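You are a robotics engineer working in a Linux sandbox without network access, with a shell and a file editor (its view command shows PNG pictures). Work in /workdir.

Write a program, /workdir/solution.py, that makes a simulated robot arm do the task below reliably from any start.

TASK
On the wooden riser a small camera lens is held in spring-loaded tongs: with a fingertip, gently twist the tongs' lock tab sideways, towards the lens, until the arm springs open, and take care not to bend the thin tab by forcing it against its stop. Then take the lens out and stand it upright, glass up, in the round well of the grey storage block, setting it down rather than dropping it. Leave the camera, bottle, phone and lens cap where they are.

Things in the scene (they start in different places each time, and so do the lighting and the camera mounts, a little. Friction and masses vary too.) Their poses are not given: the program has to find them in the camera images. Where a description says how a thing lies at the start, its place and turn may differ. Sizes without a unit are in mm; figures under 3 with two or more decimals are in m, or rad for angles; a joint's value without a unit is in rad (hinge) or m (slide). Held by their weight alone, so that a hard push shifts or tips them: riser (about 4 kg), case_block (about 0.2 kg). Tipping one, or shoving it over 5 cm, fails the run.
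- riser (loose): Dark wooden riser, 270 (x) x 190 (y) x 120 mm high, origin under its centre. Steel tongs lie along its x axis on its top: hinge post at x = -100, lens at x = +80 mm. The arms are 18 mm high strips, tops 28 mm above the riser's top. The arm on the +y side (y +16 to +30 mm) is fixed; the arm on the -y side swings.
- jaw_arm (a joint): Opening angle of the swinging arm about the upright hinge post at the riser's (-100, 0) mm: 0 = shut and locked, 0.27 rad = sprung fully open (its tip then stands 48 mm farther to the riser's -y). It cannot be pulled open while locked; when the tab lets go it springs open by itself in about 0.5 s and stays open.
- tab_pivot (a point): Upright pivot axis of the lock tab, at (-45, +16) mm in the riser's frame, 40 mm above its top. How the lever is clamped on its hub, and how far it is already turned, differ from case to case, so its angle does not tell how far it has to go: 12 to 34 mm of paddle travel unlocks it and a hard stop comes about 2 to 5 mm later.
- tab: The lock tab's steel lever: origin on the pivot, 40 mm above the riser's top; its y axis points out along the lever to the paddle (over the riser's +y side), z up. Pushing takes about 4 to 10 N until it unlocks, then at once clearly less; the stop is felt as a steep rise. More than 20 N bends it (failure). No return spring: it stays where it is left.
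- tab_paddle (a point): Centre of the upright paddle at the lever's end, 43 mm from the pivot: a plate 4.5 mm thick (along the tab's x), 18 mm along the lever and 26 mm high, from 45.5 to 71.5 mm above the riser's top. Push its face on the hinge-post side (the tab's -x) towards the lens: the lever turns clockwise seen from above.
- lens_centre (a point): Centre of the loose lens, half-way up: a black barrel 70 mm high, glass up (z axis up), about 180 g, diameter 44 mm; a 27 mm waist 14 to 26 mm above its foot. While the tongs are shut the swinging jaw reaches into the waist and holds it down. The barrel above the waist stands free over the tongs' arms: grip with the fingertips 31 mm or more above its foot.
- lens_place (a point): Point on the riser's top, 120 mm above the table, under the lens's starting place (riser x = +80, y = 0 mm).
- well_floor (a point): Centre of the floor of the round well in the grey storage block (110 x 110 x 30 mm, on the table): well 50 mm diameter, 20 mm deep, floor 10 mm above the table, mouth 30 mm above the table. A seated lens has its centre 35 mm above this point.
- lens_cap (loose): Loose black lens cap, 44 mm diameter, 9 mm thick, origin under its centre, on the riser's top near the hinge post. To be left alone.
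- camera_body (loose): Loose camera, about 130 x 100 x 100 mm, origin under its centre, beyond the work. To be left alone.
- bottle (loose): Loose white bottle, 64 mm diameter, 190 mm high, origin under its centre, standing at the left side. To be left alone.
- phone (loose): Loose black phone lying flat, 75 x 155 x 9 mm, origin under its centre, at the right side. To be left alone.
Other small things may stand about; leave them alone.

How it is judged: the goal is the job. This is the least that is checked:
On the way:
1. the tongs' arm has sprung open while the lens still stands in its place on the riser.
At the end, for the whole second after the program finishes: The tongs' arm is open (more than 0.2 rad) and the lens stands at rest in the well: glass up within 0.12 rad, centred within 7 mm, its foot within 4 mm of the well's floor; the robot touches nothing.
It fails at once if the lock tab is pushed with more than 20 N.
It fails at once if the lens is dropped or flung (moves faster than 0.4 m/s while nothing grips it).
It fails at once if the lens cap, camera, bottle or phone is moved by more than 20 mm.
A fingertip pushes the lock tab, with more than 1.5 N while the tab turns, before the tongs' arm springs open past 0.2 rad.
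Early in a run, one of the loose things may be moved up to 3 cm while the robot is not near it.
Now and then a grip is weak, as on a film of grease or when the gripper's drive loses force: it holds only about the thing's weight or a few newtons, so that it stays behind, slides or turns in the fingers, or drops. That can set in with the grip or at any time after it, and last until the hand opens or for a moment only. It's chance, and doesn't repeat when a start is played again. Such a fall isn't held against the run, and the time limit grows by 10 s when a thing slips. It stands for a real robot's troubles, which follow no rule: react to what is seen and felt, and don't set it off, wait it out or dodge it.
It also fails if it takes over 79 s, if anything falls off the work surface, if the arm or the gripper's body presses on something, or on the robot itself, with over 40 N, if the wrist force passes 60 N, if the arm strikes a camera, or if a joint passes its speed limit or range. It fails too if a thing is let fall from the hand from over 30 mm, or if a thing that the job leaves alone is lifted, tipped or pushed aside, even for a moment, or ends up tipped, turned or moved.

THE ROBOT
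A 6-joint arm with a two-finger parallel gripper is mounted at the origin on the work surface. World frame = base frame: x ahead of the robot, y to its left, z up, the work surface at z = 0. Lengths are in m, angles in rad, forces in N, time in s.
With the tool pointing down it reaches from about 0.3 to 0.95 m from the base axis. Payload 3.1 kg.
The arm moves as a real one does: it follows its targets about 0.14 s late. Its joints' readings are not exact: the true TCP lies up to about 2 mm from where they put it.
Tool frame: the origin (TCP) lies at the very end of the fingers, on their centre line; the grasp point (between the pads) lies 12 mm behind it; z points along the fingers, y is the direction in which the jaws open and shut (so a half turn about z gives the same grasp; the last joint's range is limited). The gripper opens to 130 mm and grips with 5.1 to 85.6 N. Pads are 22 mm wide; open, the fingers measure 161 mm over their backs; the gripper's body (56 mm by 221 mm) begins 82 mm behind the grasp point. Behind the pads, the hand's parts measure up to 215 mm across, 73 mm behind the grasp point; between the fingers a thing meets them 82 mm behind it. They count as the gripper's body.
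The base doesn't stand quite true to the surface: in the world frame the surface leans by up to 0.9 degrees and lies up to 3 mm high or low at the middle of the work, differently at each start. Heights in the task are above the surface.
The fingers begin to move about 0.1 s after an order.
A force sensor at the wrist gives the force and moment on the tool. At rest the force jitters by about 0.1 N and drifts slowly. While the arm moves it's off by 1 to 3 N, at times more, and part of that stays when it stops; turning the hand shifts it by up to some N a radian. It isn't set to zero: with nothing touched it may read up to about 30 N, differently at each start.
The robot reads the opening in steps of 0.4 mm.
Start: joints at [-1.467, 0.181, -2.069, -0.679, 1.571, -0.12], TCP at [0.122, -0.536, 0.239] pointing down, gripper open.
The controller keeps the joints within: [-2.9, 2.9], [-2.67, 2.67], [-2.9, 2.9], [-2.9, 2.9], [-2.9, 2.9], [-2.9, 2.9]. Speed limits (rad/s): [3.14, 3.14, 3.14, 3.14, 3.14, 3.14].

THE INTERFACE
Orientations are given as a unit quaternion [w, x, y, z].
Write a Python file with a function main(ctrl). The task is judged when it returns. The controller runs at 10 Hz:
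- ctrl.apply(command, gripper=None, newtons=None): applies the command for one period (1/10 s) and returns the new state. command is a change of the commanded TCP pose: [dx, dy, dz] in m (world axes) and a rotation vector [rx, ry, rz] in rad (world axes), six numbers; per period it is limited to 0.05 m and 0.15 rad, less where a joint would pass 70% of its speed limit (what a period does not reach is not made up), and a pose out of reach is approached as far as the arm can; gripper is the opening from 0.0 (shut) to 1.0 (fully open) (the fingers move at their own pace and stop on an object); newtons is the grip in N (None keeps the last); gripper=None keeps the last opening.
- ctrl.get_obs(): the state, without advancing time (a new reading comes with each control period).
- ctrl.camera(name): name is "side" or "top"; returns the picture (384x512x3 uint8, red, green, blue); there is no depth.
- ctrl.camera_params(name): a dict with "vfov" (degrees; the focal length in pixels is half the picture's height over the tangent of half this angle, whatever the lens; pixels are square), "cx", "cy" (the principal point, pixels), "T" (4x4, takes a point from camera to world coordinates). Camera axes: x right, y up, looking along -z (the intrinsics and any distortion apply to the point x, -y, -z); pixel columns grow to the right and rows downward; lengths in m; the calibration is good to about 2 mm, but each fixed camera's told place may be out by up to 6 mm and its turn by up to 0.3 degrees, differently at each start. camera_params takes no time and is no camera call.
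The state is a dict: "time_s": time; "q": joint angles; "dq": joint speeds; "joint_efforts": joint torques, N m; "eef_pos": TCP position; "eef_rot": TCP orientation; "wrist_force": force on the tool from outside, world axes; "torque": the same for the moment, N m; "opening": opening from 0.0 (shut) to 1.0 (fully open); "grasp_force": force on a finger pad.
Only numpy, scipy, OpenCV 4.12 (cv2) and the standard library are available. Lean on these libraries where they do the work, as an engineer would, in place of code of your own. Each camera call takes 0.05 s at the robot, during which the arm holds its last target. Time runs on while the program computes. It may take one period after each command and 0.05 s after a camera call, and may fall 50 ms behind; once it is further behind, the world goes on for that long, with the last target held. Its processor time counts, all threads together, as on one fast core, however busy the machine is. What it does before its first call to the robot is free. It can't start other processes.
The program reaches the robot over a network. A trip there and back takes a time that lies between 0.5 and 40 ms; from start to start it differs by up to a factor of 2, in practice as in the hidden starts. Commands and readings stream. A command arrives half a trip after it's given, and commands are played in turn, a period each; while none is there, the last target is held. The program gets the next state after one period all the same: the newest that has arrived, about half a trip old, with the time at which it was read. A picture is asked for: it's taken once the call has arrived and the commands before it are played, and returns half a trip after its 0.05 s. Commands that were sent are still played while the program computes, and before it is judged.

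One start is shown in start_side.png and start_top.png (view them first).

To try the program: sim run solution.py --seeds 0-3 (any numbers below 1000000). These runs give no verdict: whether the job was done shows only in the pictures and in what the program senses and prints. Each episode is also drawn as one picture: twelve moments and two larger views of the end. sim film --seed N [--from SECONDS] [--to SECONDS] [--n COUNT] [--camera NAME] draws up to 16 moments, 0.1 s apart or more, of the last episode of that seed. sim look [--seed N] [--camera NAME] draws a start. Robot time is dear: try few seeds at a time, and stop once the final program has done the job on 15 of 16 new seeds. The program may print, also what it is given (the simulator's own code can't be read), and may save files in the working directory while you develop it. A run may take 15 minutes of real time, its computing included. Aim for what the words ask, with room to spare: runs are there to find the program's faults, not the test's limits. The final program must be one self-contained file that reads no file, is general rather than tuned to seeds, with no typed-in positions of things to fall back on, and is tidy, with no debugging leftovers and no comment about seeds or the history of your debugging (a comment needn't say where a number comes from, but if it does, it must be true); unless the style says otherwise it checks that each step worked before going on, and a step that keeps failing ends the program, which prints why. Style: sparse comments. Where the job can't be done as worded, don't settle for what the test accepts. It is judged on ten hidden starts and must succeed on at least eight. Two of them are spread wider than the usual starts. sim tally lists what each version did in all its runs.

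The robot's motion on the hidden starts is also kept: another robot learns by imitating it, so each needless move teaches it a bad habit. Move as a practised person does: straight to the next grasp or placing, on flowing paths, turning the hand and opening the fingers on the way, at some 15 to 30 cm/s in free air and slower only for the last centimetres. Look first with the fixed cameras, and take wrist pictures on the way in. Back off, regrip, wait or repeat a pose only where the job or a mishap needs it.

View /workdir/start_side.png

View /workdir/start_top.png

```bash
cd /workdir; ls -la; sim --help; sim run --help; sim look --help; nproc; python3 -c "import cv2,scipy;print(cv2.__version__)"; pip list 2>/dev/null
```

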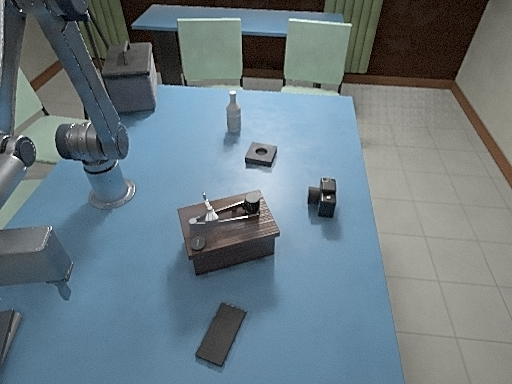

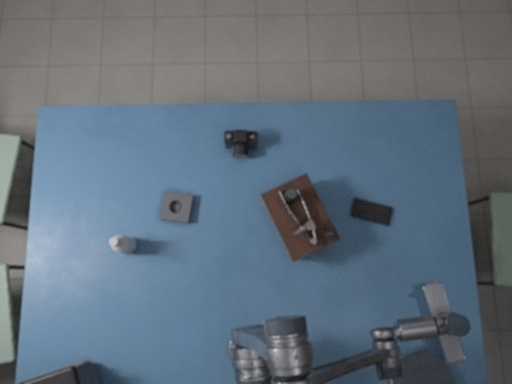

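```text
total 536
drwxr-xr-x  3 agent agent   4096 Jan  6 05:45 .
drwxr-xr-x 23 root  root    4096 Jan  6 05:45 ..
drwxr-xr-x  2 agent agent   4096 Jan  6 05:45 pics
-rw-r--r--  1 agent agent 303754 Jan  1  1970 start_side.png
-rw-r--r--  1 agent agent 226371 Jan  1  1970 start_top.png
usage: sim [-h] {run,look,film,tally} ...

positional arguments:
  {run,look,film,tally}

options:
  -h, --help            show this help message and exit
usage: sim run [-h] [--seeds SEEDS] [--film] program

positional arguments:
  program

options:
  -h, --help     show this help message and exit
  --seeds SEEDS
  --film
usage: sim look [-h] [--seed SEED] [--camera CAMERA]

options:
  -h, --help       show this help message and exit
  --seed SEED
  --camera CAMERA
4
4.12.0
```

```bash
cd /workdir; sim look --seed 1; ls pics; mkdir -p data; cat > grab.py <<'E'
import numpy as np, cv2, pickle, time
def main(ctrl):
    o=ctrl.get_obs()
    d={'obs':o}
    for n in ('top','side'):
        d[n]=[ctrl.camera(n) for _ in range(3)]
        d[n+'_p']=ctrl.camera_params(n)
    print(o); print(d['top_p'],d['side_p'])
    import os
    k=len(os.listdir('/workdir/data'))
    pickle.dump(d,open('/workdir/data/g_%.4f.pkl'%d['top_p']['T'][0][3],'wb'))
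E
sim run grab.py --seeds 0-1; ls data pics; sim tally
```

```text
picture: /workdir/pics/look_1.png
look_1.png
seed 0: ran (1.73 s)
  peaks (forces smoothed over 0.04 s; joint_speed as a share of its limit): {'wrist_N': 0.34, 'joint_speed': 0.0}
  printed:
    {'time_s': 0.0, 'q': array([-1.46575409,  0.18483879, -2.07348104, -0.67683247,  1.56865527,
           -0.12008862]), 'dq': array([ 1.09053882e-03,  2.11952518e-03, -4.35553382e-03,  2.00330889e-03,
           -1.71120286e-03, -5.52891325e-05]), 'joint_efforts': array([-4.84813204e-02, -2.17286652e+01,  1.47099232e+01, -4.36733467e+00,
            2.81268440e-04,  1.46147532e-03]), 'eef_pos': array([ 0.12201798, -0.5336162 ,  0.23391858]), 'eef_rot': array([-0.00305691,  0.78205138, -0.62319011, -0.00451393]), 'wrist_force': array([  9.60457218,  18.62569792, -31.20861376]), 'torque': array([ 0.64074847, -0.02760835,  0.18126673]), 'grasp_force': 0.0, 'opening': 0.9991716520938795}
    {'vfov': 45.63462429328834, 'cx': 253.75124742372293, 'cy': 186.02582898193393, 'T': array([[-0.01976478,  0.97698697, -0.21238128,  0.21937465],
           [-0.99974889, -0.02155631, -0.00612302, -0.04983133],
           [-0.01056027,  0.21220693,  0.97716769,  1.72363772],
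           [ 0.        ,  0.        ,  0.        ,  1.        ]])} {'vfov': 58.157309639346686, 'cx': 261.32080314378436, 'cy': 187.1131804705553, 'T': array([[ 0.9974945 , -0.05209127,  0.04786664,  0.62193498],
           [ 0.07043523,  0.66813457, -0.74069905, -0.87967644],
           [ 0.00660259,  0.74221473,  0.67012962,  0.88901655],
           [ 0.        ,  0.        ,  0.        ,  1.        ]])}
seed 1: ran (1.79 s)
  peaks (forces smoothed over 0.04 s; joint_speed as a share of its limit): {'wrist_N': 0.32, 'joint_speed': 0.0}
  printed:
    {'time_s': 0.0, 'q': array([-1.46860303,  0.18484107, -2.07348301, -0.67691759,  1.56809271,
           -0.12011347]), 'dq': array([-0.00068698,  0.00293657, -0.00452352,  0.00234462,  0.00196298,
            0.00158298]), 'joint_efforts': array([ 2.73097647e-01, -2.18933068e+01,  1.46469912e+01, -4.36103520e+00,
            9.76984727e-02,  3.31117466e-03]), 'eef_pos': array([ 0.12036239, -0.53399565,  0.23393272]), 'eef_rot': array([-0.00283744,  0.78117143, -0.62429258, -0.00468186]), 'wrist_force': array([  2.81945641, -17.63827224,  -8.04437533]), 'torque': array([ 0.04557202, -0.02021296,  0.06805698]), 'grasp_force': 0.0, 'opening': 0.9991716520938795}
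    {'vfov': 45.63462429328834, 'cx': 253.75124742372293, 'cy': 186.02582898193393, 'T': array([[-3.39848500e-02,  9.78037778e-01, -2.05638361e-01,
             2.23092446e-01],
           [-9.99387345e-01, -3.49785601e-02, -1.19785130e-03,
            -2.34341394e-02],
           [-8.36447758e-03,  2.05471667e-01,  9.78627319e-01,
             1.74623904e+00],
           [ 0.00000000e+00,  0.00000000e+00,  0.00000000e+00,
             1.00000000e+00]])} {'vfov': 58.157309639346686, 'cx': 261.32080314378436, 'cy': 187.1131804705553, 'T': array([[ 0.99836047, -0.00731044,  0.05677091,  0.63254963],
           [ 0.04631737,  0.68592127, -0.72620019, -0.85714894],
           [-0.03363153,  0.72763904,  0.68513528,  0.90756719],
           [ 0.        ,  0.        ,  0.        ,  1.        ]])}
2 run
data:
g_0.2194.pkl
g_0.2231.pkl

pics:
look_1.png
version 1, grab.py: 2 runs, on seeds 0-1; peak wrist force 0 N, highest fall 0 mm, largest shift of a thing to be left alone 0 mm
The program as it stands hasn't run.
```

View /workdir/pics/look_1.png

```bash
cd /workdir; cat > v.py <<'E'
import pickle,glob,cv2,numpy as np
rows=[]
for f in sorted(glob.glob('data/g_*')):
    d=pickle.load(open(f,'rb'))
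    print(np.std(d['top'][0].astype(float)-d['top'][1])/1.41,np.std(d['side'][0].astype(float)-d['side'][1])/1.41)
    rows.append(np.hstack([d['top'][0],d['side'][0]]))
cv2.imwrite('pics/a.png',np.vstack(rows)[...,::-1])
a=cv2.imread('start_top.png')[160:280,240:360]; b=cv2.imread('start_side.png')[165:285,170:290]
cv2.imwrite('pics/b.png',cv2.resize(np.hstack([a,b]),None,fx=7,fy=7,interpolation=cv2.INTER_CUBIC))
E
python3 v.py
```

View /workdir/pics/a.png

View /workdir/pics/b.png

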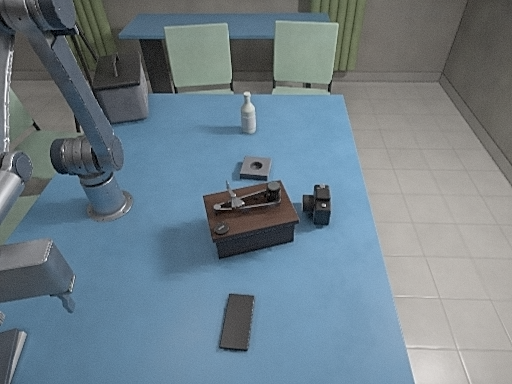

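```text
1.5765896300727527 3.4516303050042128
1.5836480174022196 2.920912109755023
```

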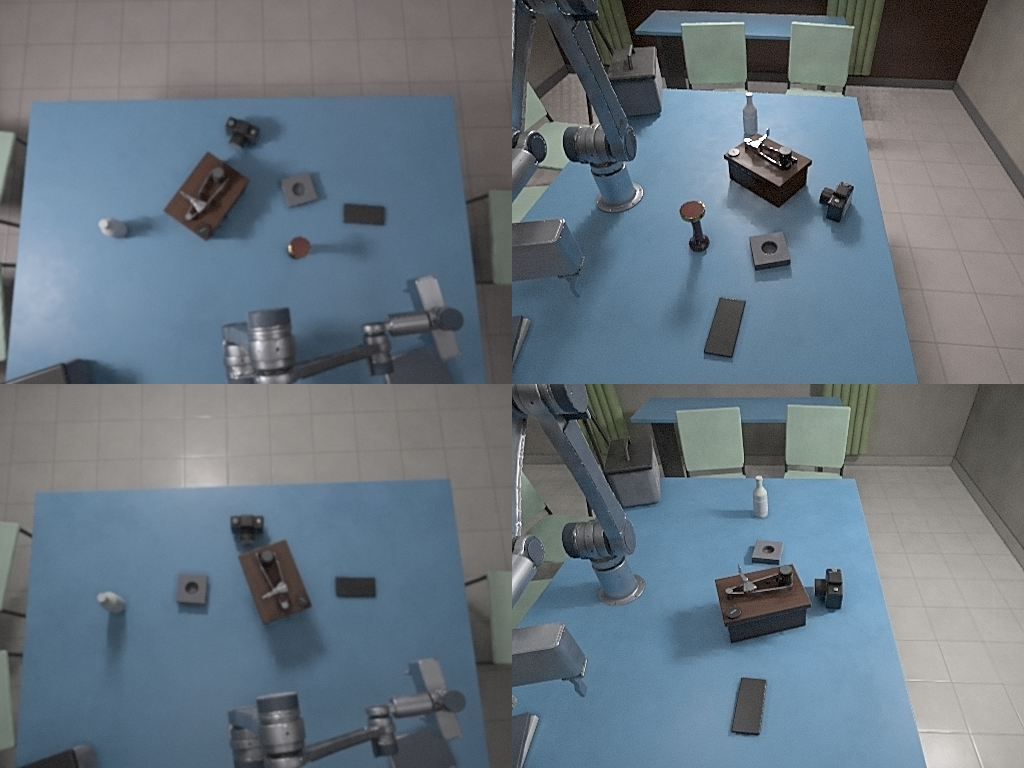

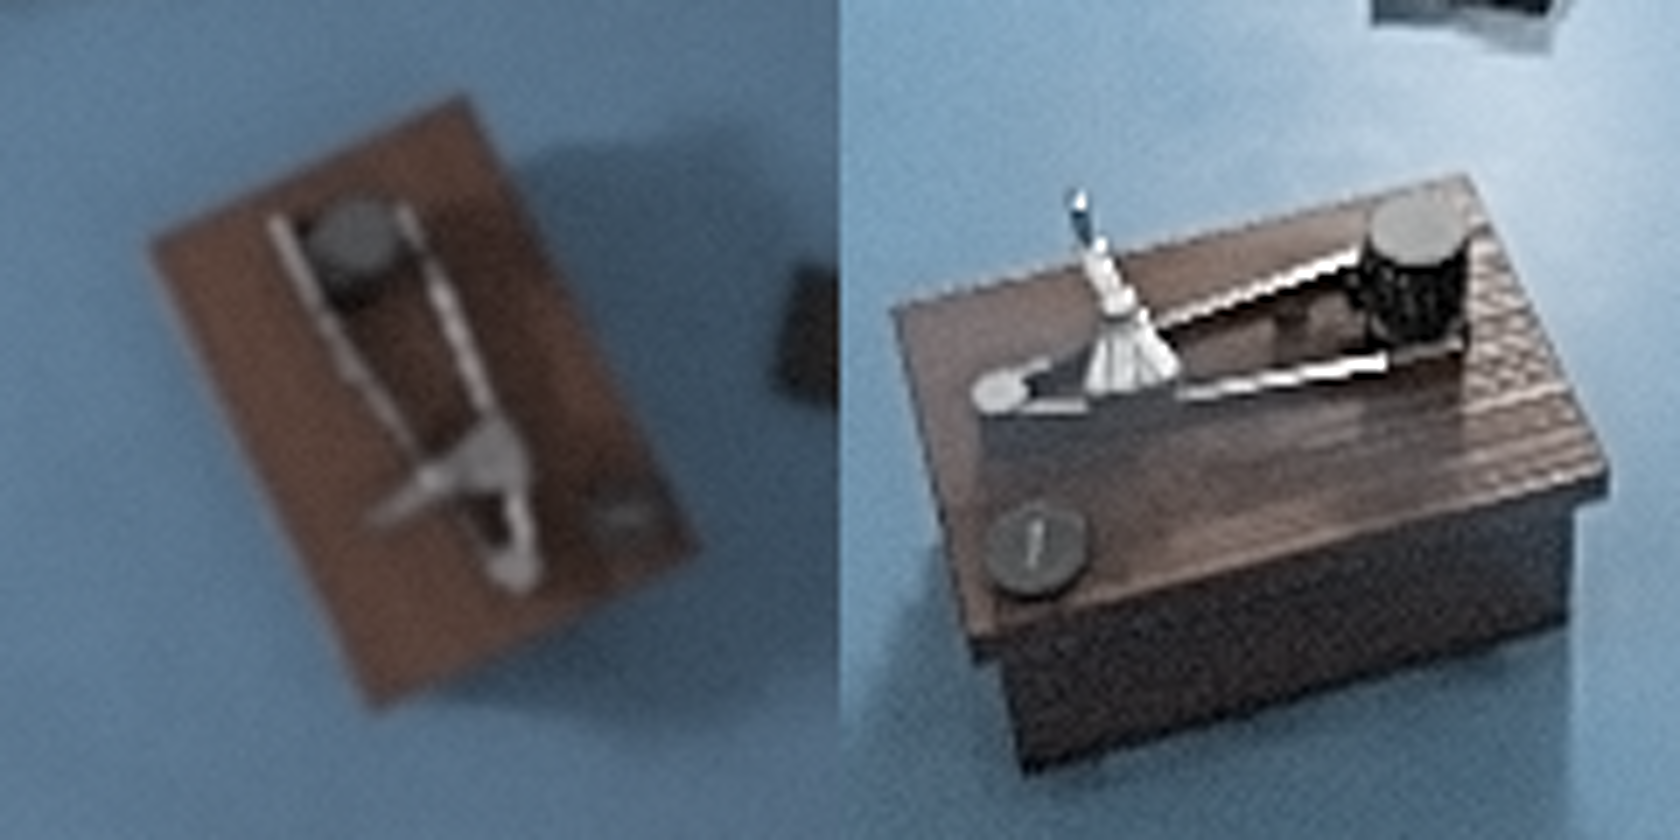

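```bash
cd /workdir; cat > grab.py <<'E'
import numpy as np, pickle, glob
def main(ctrl):
    d={'obs':ctrl.get_obs()}
    for n in ('top','side'):
        d[n]=[ctrl.camera(n) for _ in range(2)]
        d[n+'_p']=ctrl.camera_params(n)
    f='/workdir/data/g_%.4f.pkl'%d['top_p']['T'][0][3]
    print(f)
    pickle.dump(d,open(f,'wb'))
E
sim run grab.py --seeds 2-17 | grep -E "seed|data" | paste - - | tee map.txt
mv data/g_0.2194.pkl data/s00.pkl; mv data/g_0.2231.pkl data/s01.pkl
python3 - <<'E'
import re,os,pickle,cv2,numpy as np
for l in open('map.txt'):
    m=re.search(r'seed (\d+).*(/workdir\S+)',l)
    if m and os.path.exists(m[2]): os.rename(m[2],'data/s%02d.pkl'%int(m[1]))
import glob
fs=sorted(glob.glob('data/s*.pkl'))[2:]
for n,sl in(('top',np.s_[70:384,50:512]),('side',np.s_[70:384,0:462])):
    ims=[pickle.load(open(f,'rb'))[n][0][sl] for f in fs]
    while len(ims)%4: ims.append(ims[0]*0)
    cv2.imwrite(f'pics/{n}.png',np.vstack([np.hstack(ims[i:i+4]) for i in range(0,len(ims),4)])[...,::-1])
E
```

View /workdir/pics/top.png

View /workdir/pics/side.png

```text
seed 2: ran (1.58 s)	    /workdir/data/g_0.2082.pkl
seed 3: ran (1.59 s)	    /workdir/data/g_0.1999.pkl
seed 4: ran (1.57 s)	    /workdir/data/g_0.2179.pkl
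seed 5: ran (1.63 s)	    /workdir/data/g_0.2119.pkl
seed 6: ran (1.62 s)	    /workdir/data/g_0.2571.pkl
seed 7: ran (1.58 s)	    /workdir/data/g_0.1861.pkl
seed 8: ran (1.61 s)	    /workdir/data/g_0.2425.pkl
seed 9: ran (1.57 s)	    /workdir/data/g_0.2294.pkl
seed 10: ran (1.64 s)	    /workdir/data/g_0.2561.pkl
seed 11: ran (1.62 s)	    /workdir/data/g_0.1982.pkl
seed 12: ran (1.62 s)	    /workdir/data/g_0.2039.pkl
seed 13: ran (1.58 s)	    /workdir/data/g_0.2510.pkl
seed 14: ran (1.58 s)	    /workdir/data/g_0.2205.pkl
seed 15: ran (1.58 s)	    /workdir/data/g_0.2042.pkl
seed 16: ran (1.63 s)	    /workdir/data/g_0.2163.pkl
seed 17: ran (1.57 s)	    /workdir/data/g_0.2337.pkl
```

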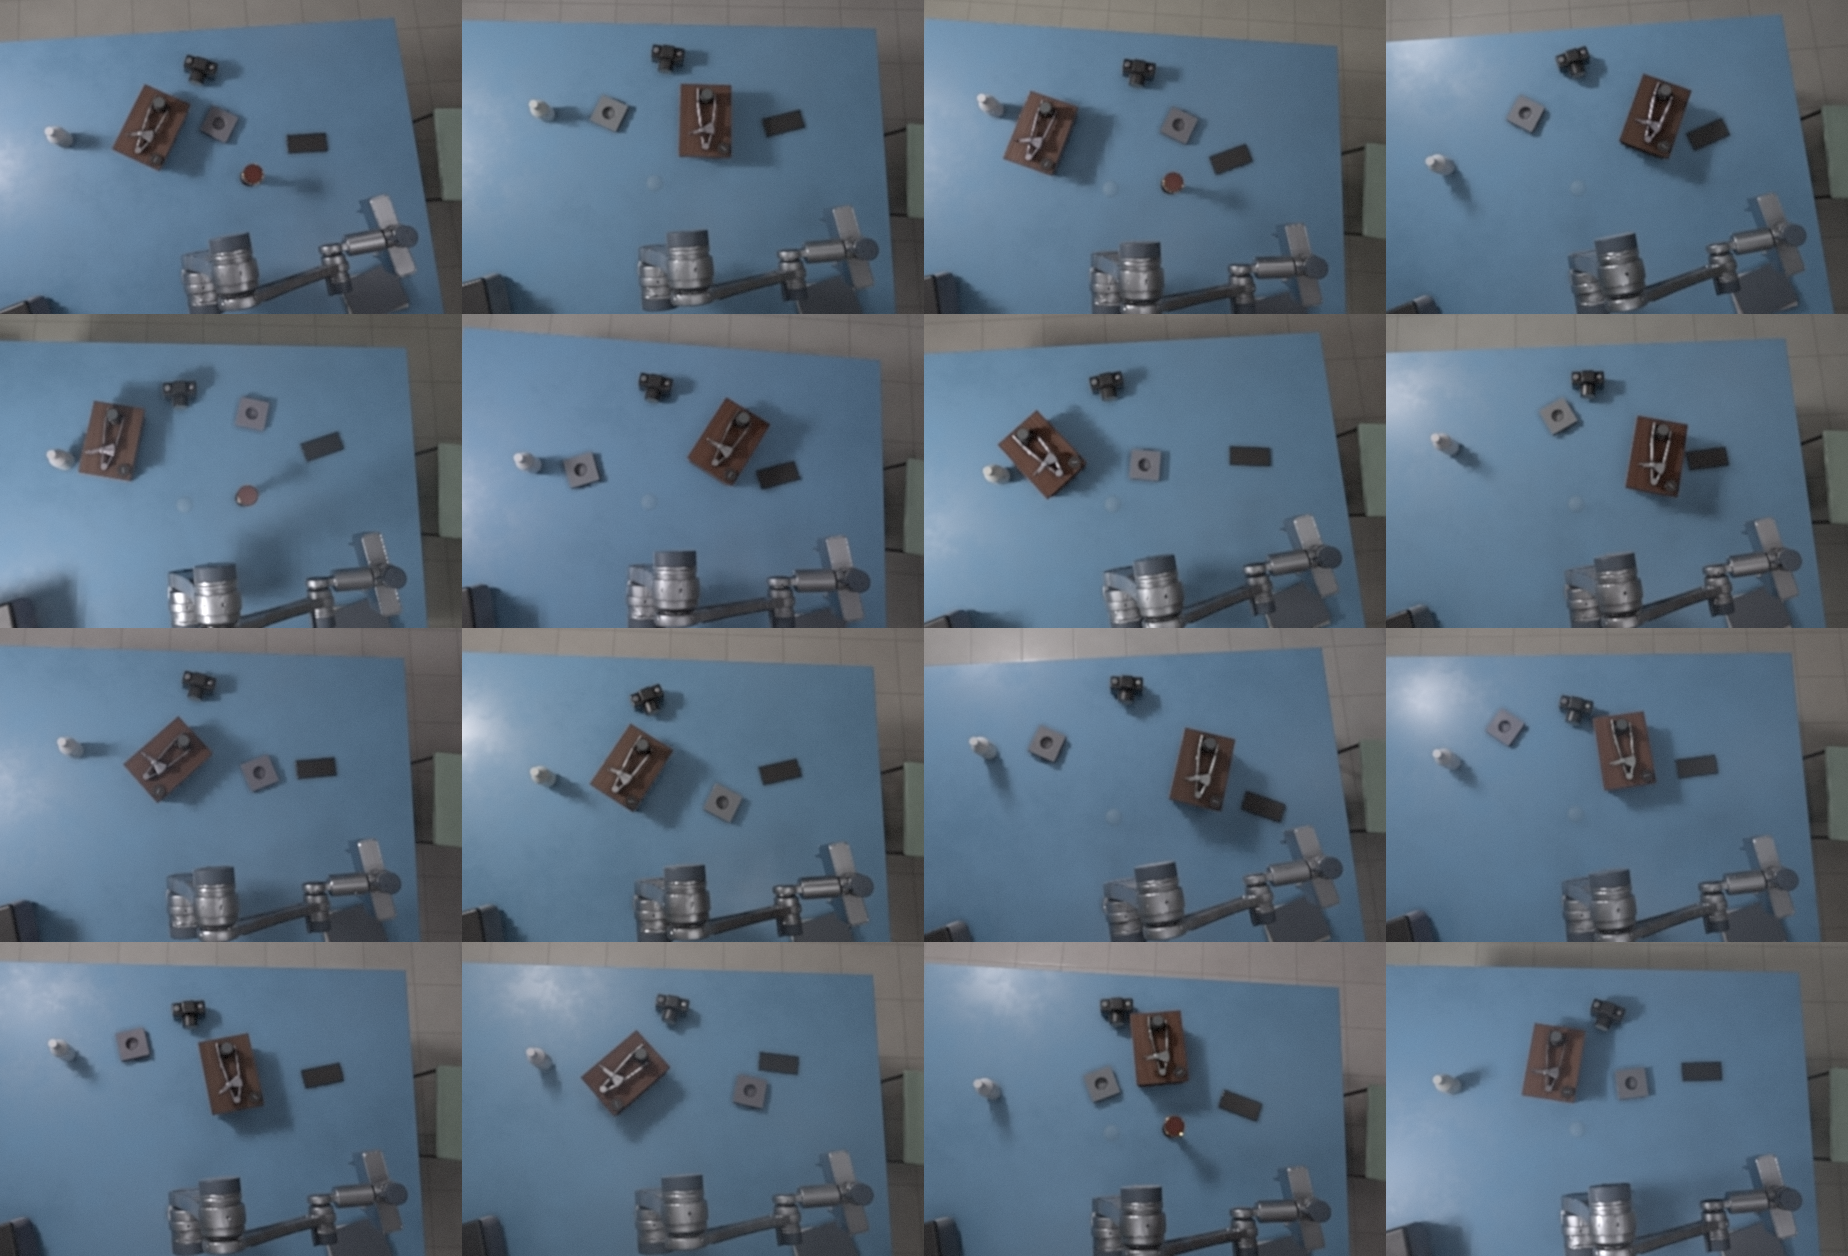

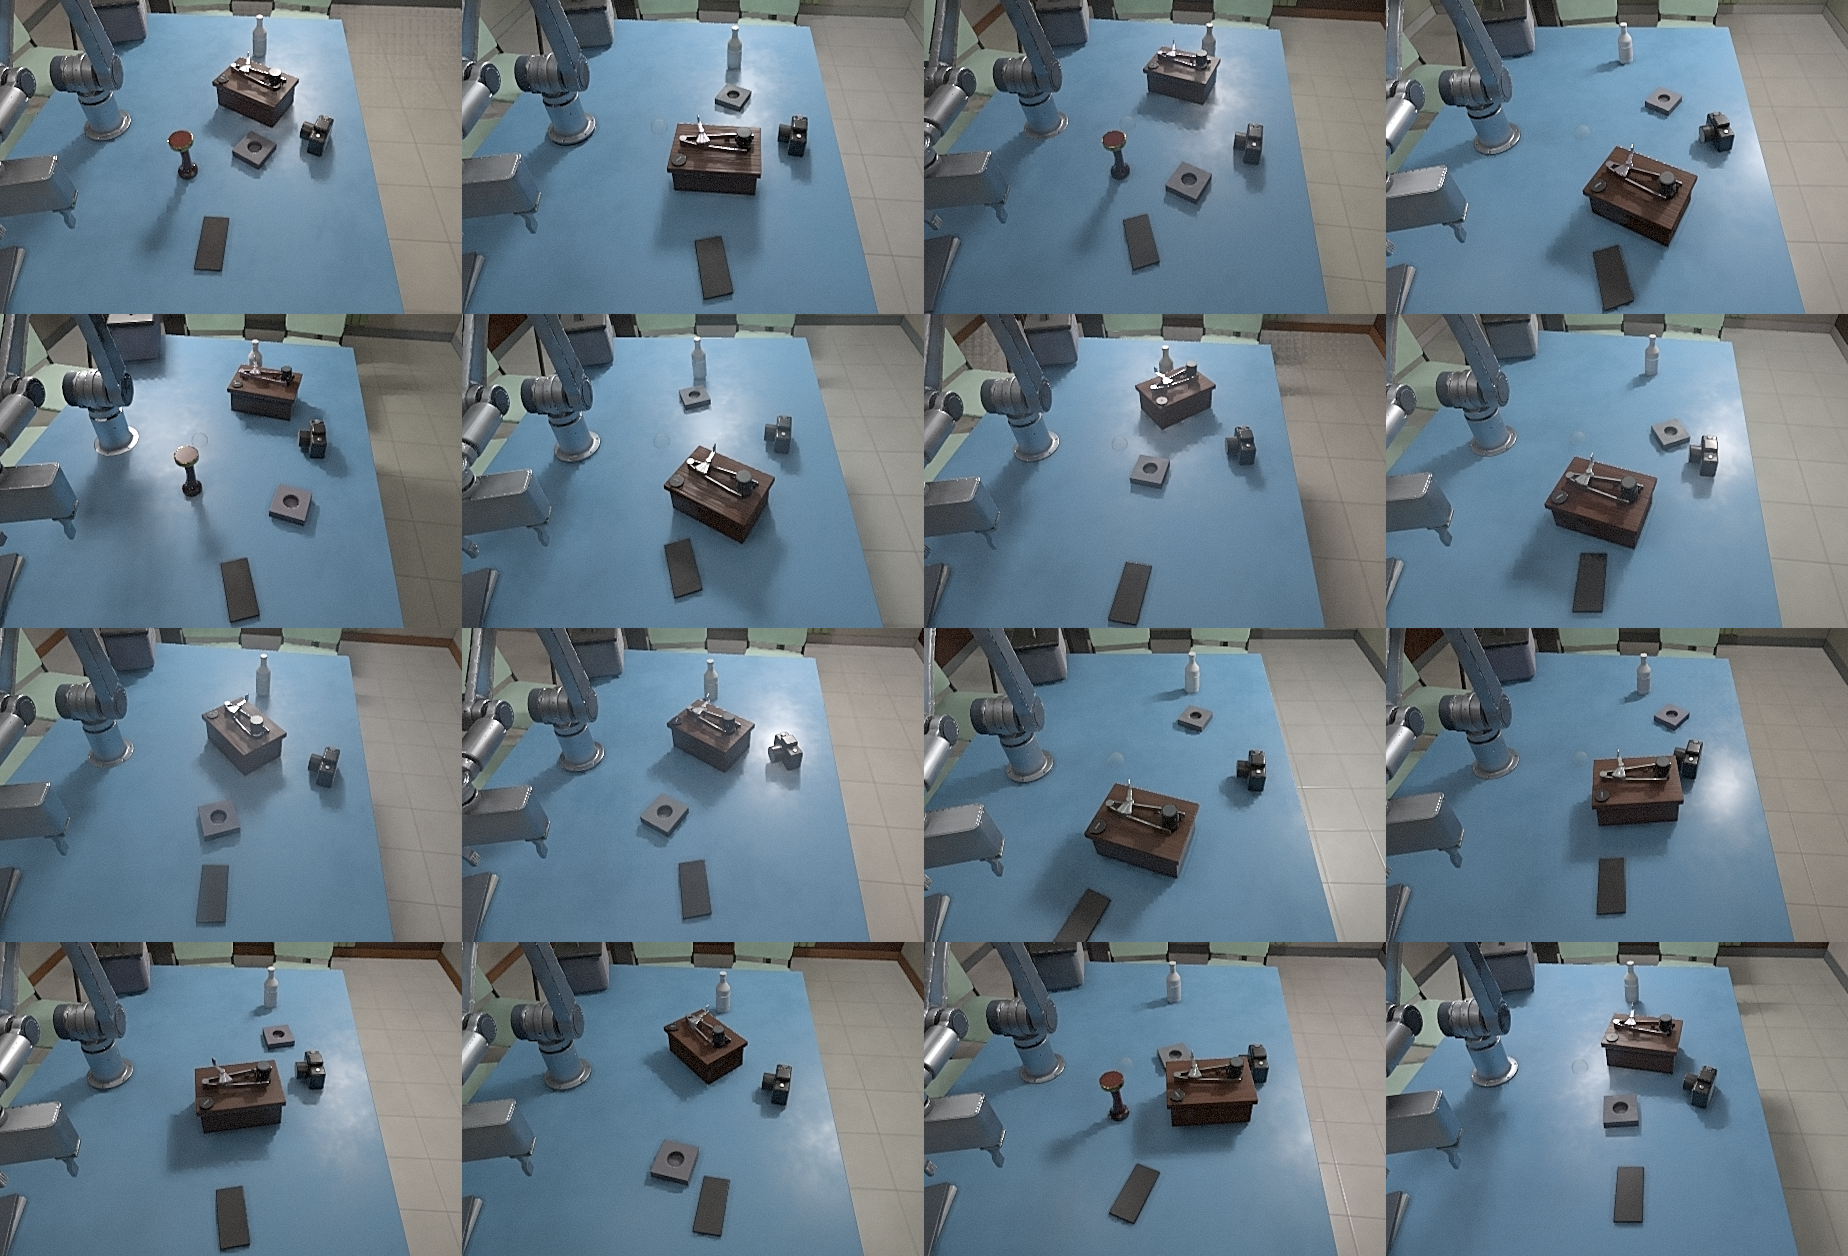

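```bash
cd /workdir; cat > vis0.py <<'E'
import pickle,glob,cv2,numpy as np
def proj(p,P):
    f=192/np.tan(np.radians(p['vfov'])/2); T=np.array(p['T'])
    c=(P-T[:3,3])@T[:3,:3]
    return np.stack([p['cx']+f*c[...,0]/-c[...,2],p['cy']-f*c[...,1]/-c[...,2]],-1)
def rect(im,p,c,yaw,z,hw,hh,res):
    u,v=np.meshgrid(np.arange(-hw,hw,res),np.arange(hh,-hh,-res))
    P=np.stack([c[0]+np.cos(yaw)*u-np.sin(yaw)*v,c[1]+np.sin(yaw)*u+np.cos(yaw)*v,u*0+z],-1)
    q=proj(p,P).astype('f4')
    return cv2.remap(im,q[...,0],q[...,1],cv2.INTER_CUBIC),P
if __name__=='__main__':
    A=[];B=[]
    for f in sorted(glob.glob('data/s*.pkl')):
        d=pickle.load(open(f,'rb'))
        im=np.mean(d['top'],0).astype('f4'); sd=np.mean(d['side'],0).astype('f4')
        r,P=rect(im,d['top_p'],(.62,0),0,.12,.4,.7,.003)
        m=((r[...,0]-r[...,2])/r.sum(-1)>0.0).astype('u1')
        m=cv2.morphologyEx(m,cv2.MORPH_CLOSE,np.ones((5,5)))
        cs=cv2.findContours(m,cv2.RETR_EXTERNAL,cv2.CHAIN_APPROX_NONE)[0]
        best=None
        for c in cs:
            R=cv2.minAreaRect(P[c[:,0,1],c[:,0,0],:2].astype('f4')*1000)
            e=abs(max(R[1])-270)+abs(min(R[1])-190)
            if best is None or e<best[0]: best=(e,R)
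        R=best[1]; yaw=np.radians(R[2]+(90 if R[1][0]<R[1][1] else 0)); yaw=(yaw+np.pi/2)%np.pi-np.pi/2
        c=np.array(R[0])/1000
        print(f,c.round(3),np.round(R[1]),np.degrees(yaw).round())
        A.append(np.vstack([rect(im,d['top_p'],c,yaw,.16,.15,.11,.001)[0]*1.6,rect(sd,d['side_p'],c,yaw,.16,.15,.11,.001)[0]*1.2]))
    cv2.imwrite('pics/a.png',np.vstack([np.hstack(A[i:i+6]) for i in (0,6,12)])[...,::-1].clip(0,255))
E
python3 vis0.py
```

View /workdir/pics/a.png

```text
data/s00.pkl [0.538 0.129] [188. 263.] -36.0
data/s01.pkl [ 0.525 -0.093] [265. 179.] 18.0
data/s02.pkl [0.547 0.153] [187. 262.] -28.0
data/s03.pkl [ 0.535 -0.158] [180. 264.] 0.0
data/s04.pkl [0.488 0.291] [192. 260.] -15.0
data/s05.pkl [ 0.538 -0.272] [181. 267.] -25.0
data/s06.pkl [0.531 0.29 ] [189. 261.] -8.0
data/s07.pkl [ 0.542 -0.243] [184. 268.] -28.0
data/s08.pkl [0.497 0.267] [270. 192.] 40.0
data/s09.pkl [ 0.473 -0.27 ] [190. 265.] -13.0
data/s10.pkl [0.49  0.087] [181. 257.] -46.0
data/s11.pkl [0.47  0.103] [184. 261.] -30.0
data/s12.pkl [ 0.46  -0.294] [182. 263.] -17.0
data/s13.pkl [ 0.545 -0.149] [268. 185.] 9.0
data/s14.pkl [ 0.492 -0.131] [263. 183.] 12.0
data/s15.pkl [0.492 0.131] [185. 258.] -47.0
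data/s16.pkl [ 0.627 -0.134] [278. 191.] 11.0
data/s17.pkl [0.536 0.12 ] [184. 261.] -8.0
[ WARN:0@0.637] global loadsave.cpp:1063 imwrite_ Unsupported depth image for selected encoder is fallbacked to CV_8U.
```

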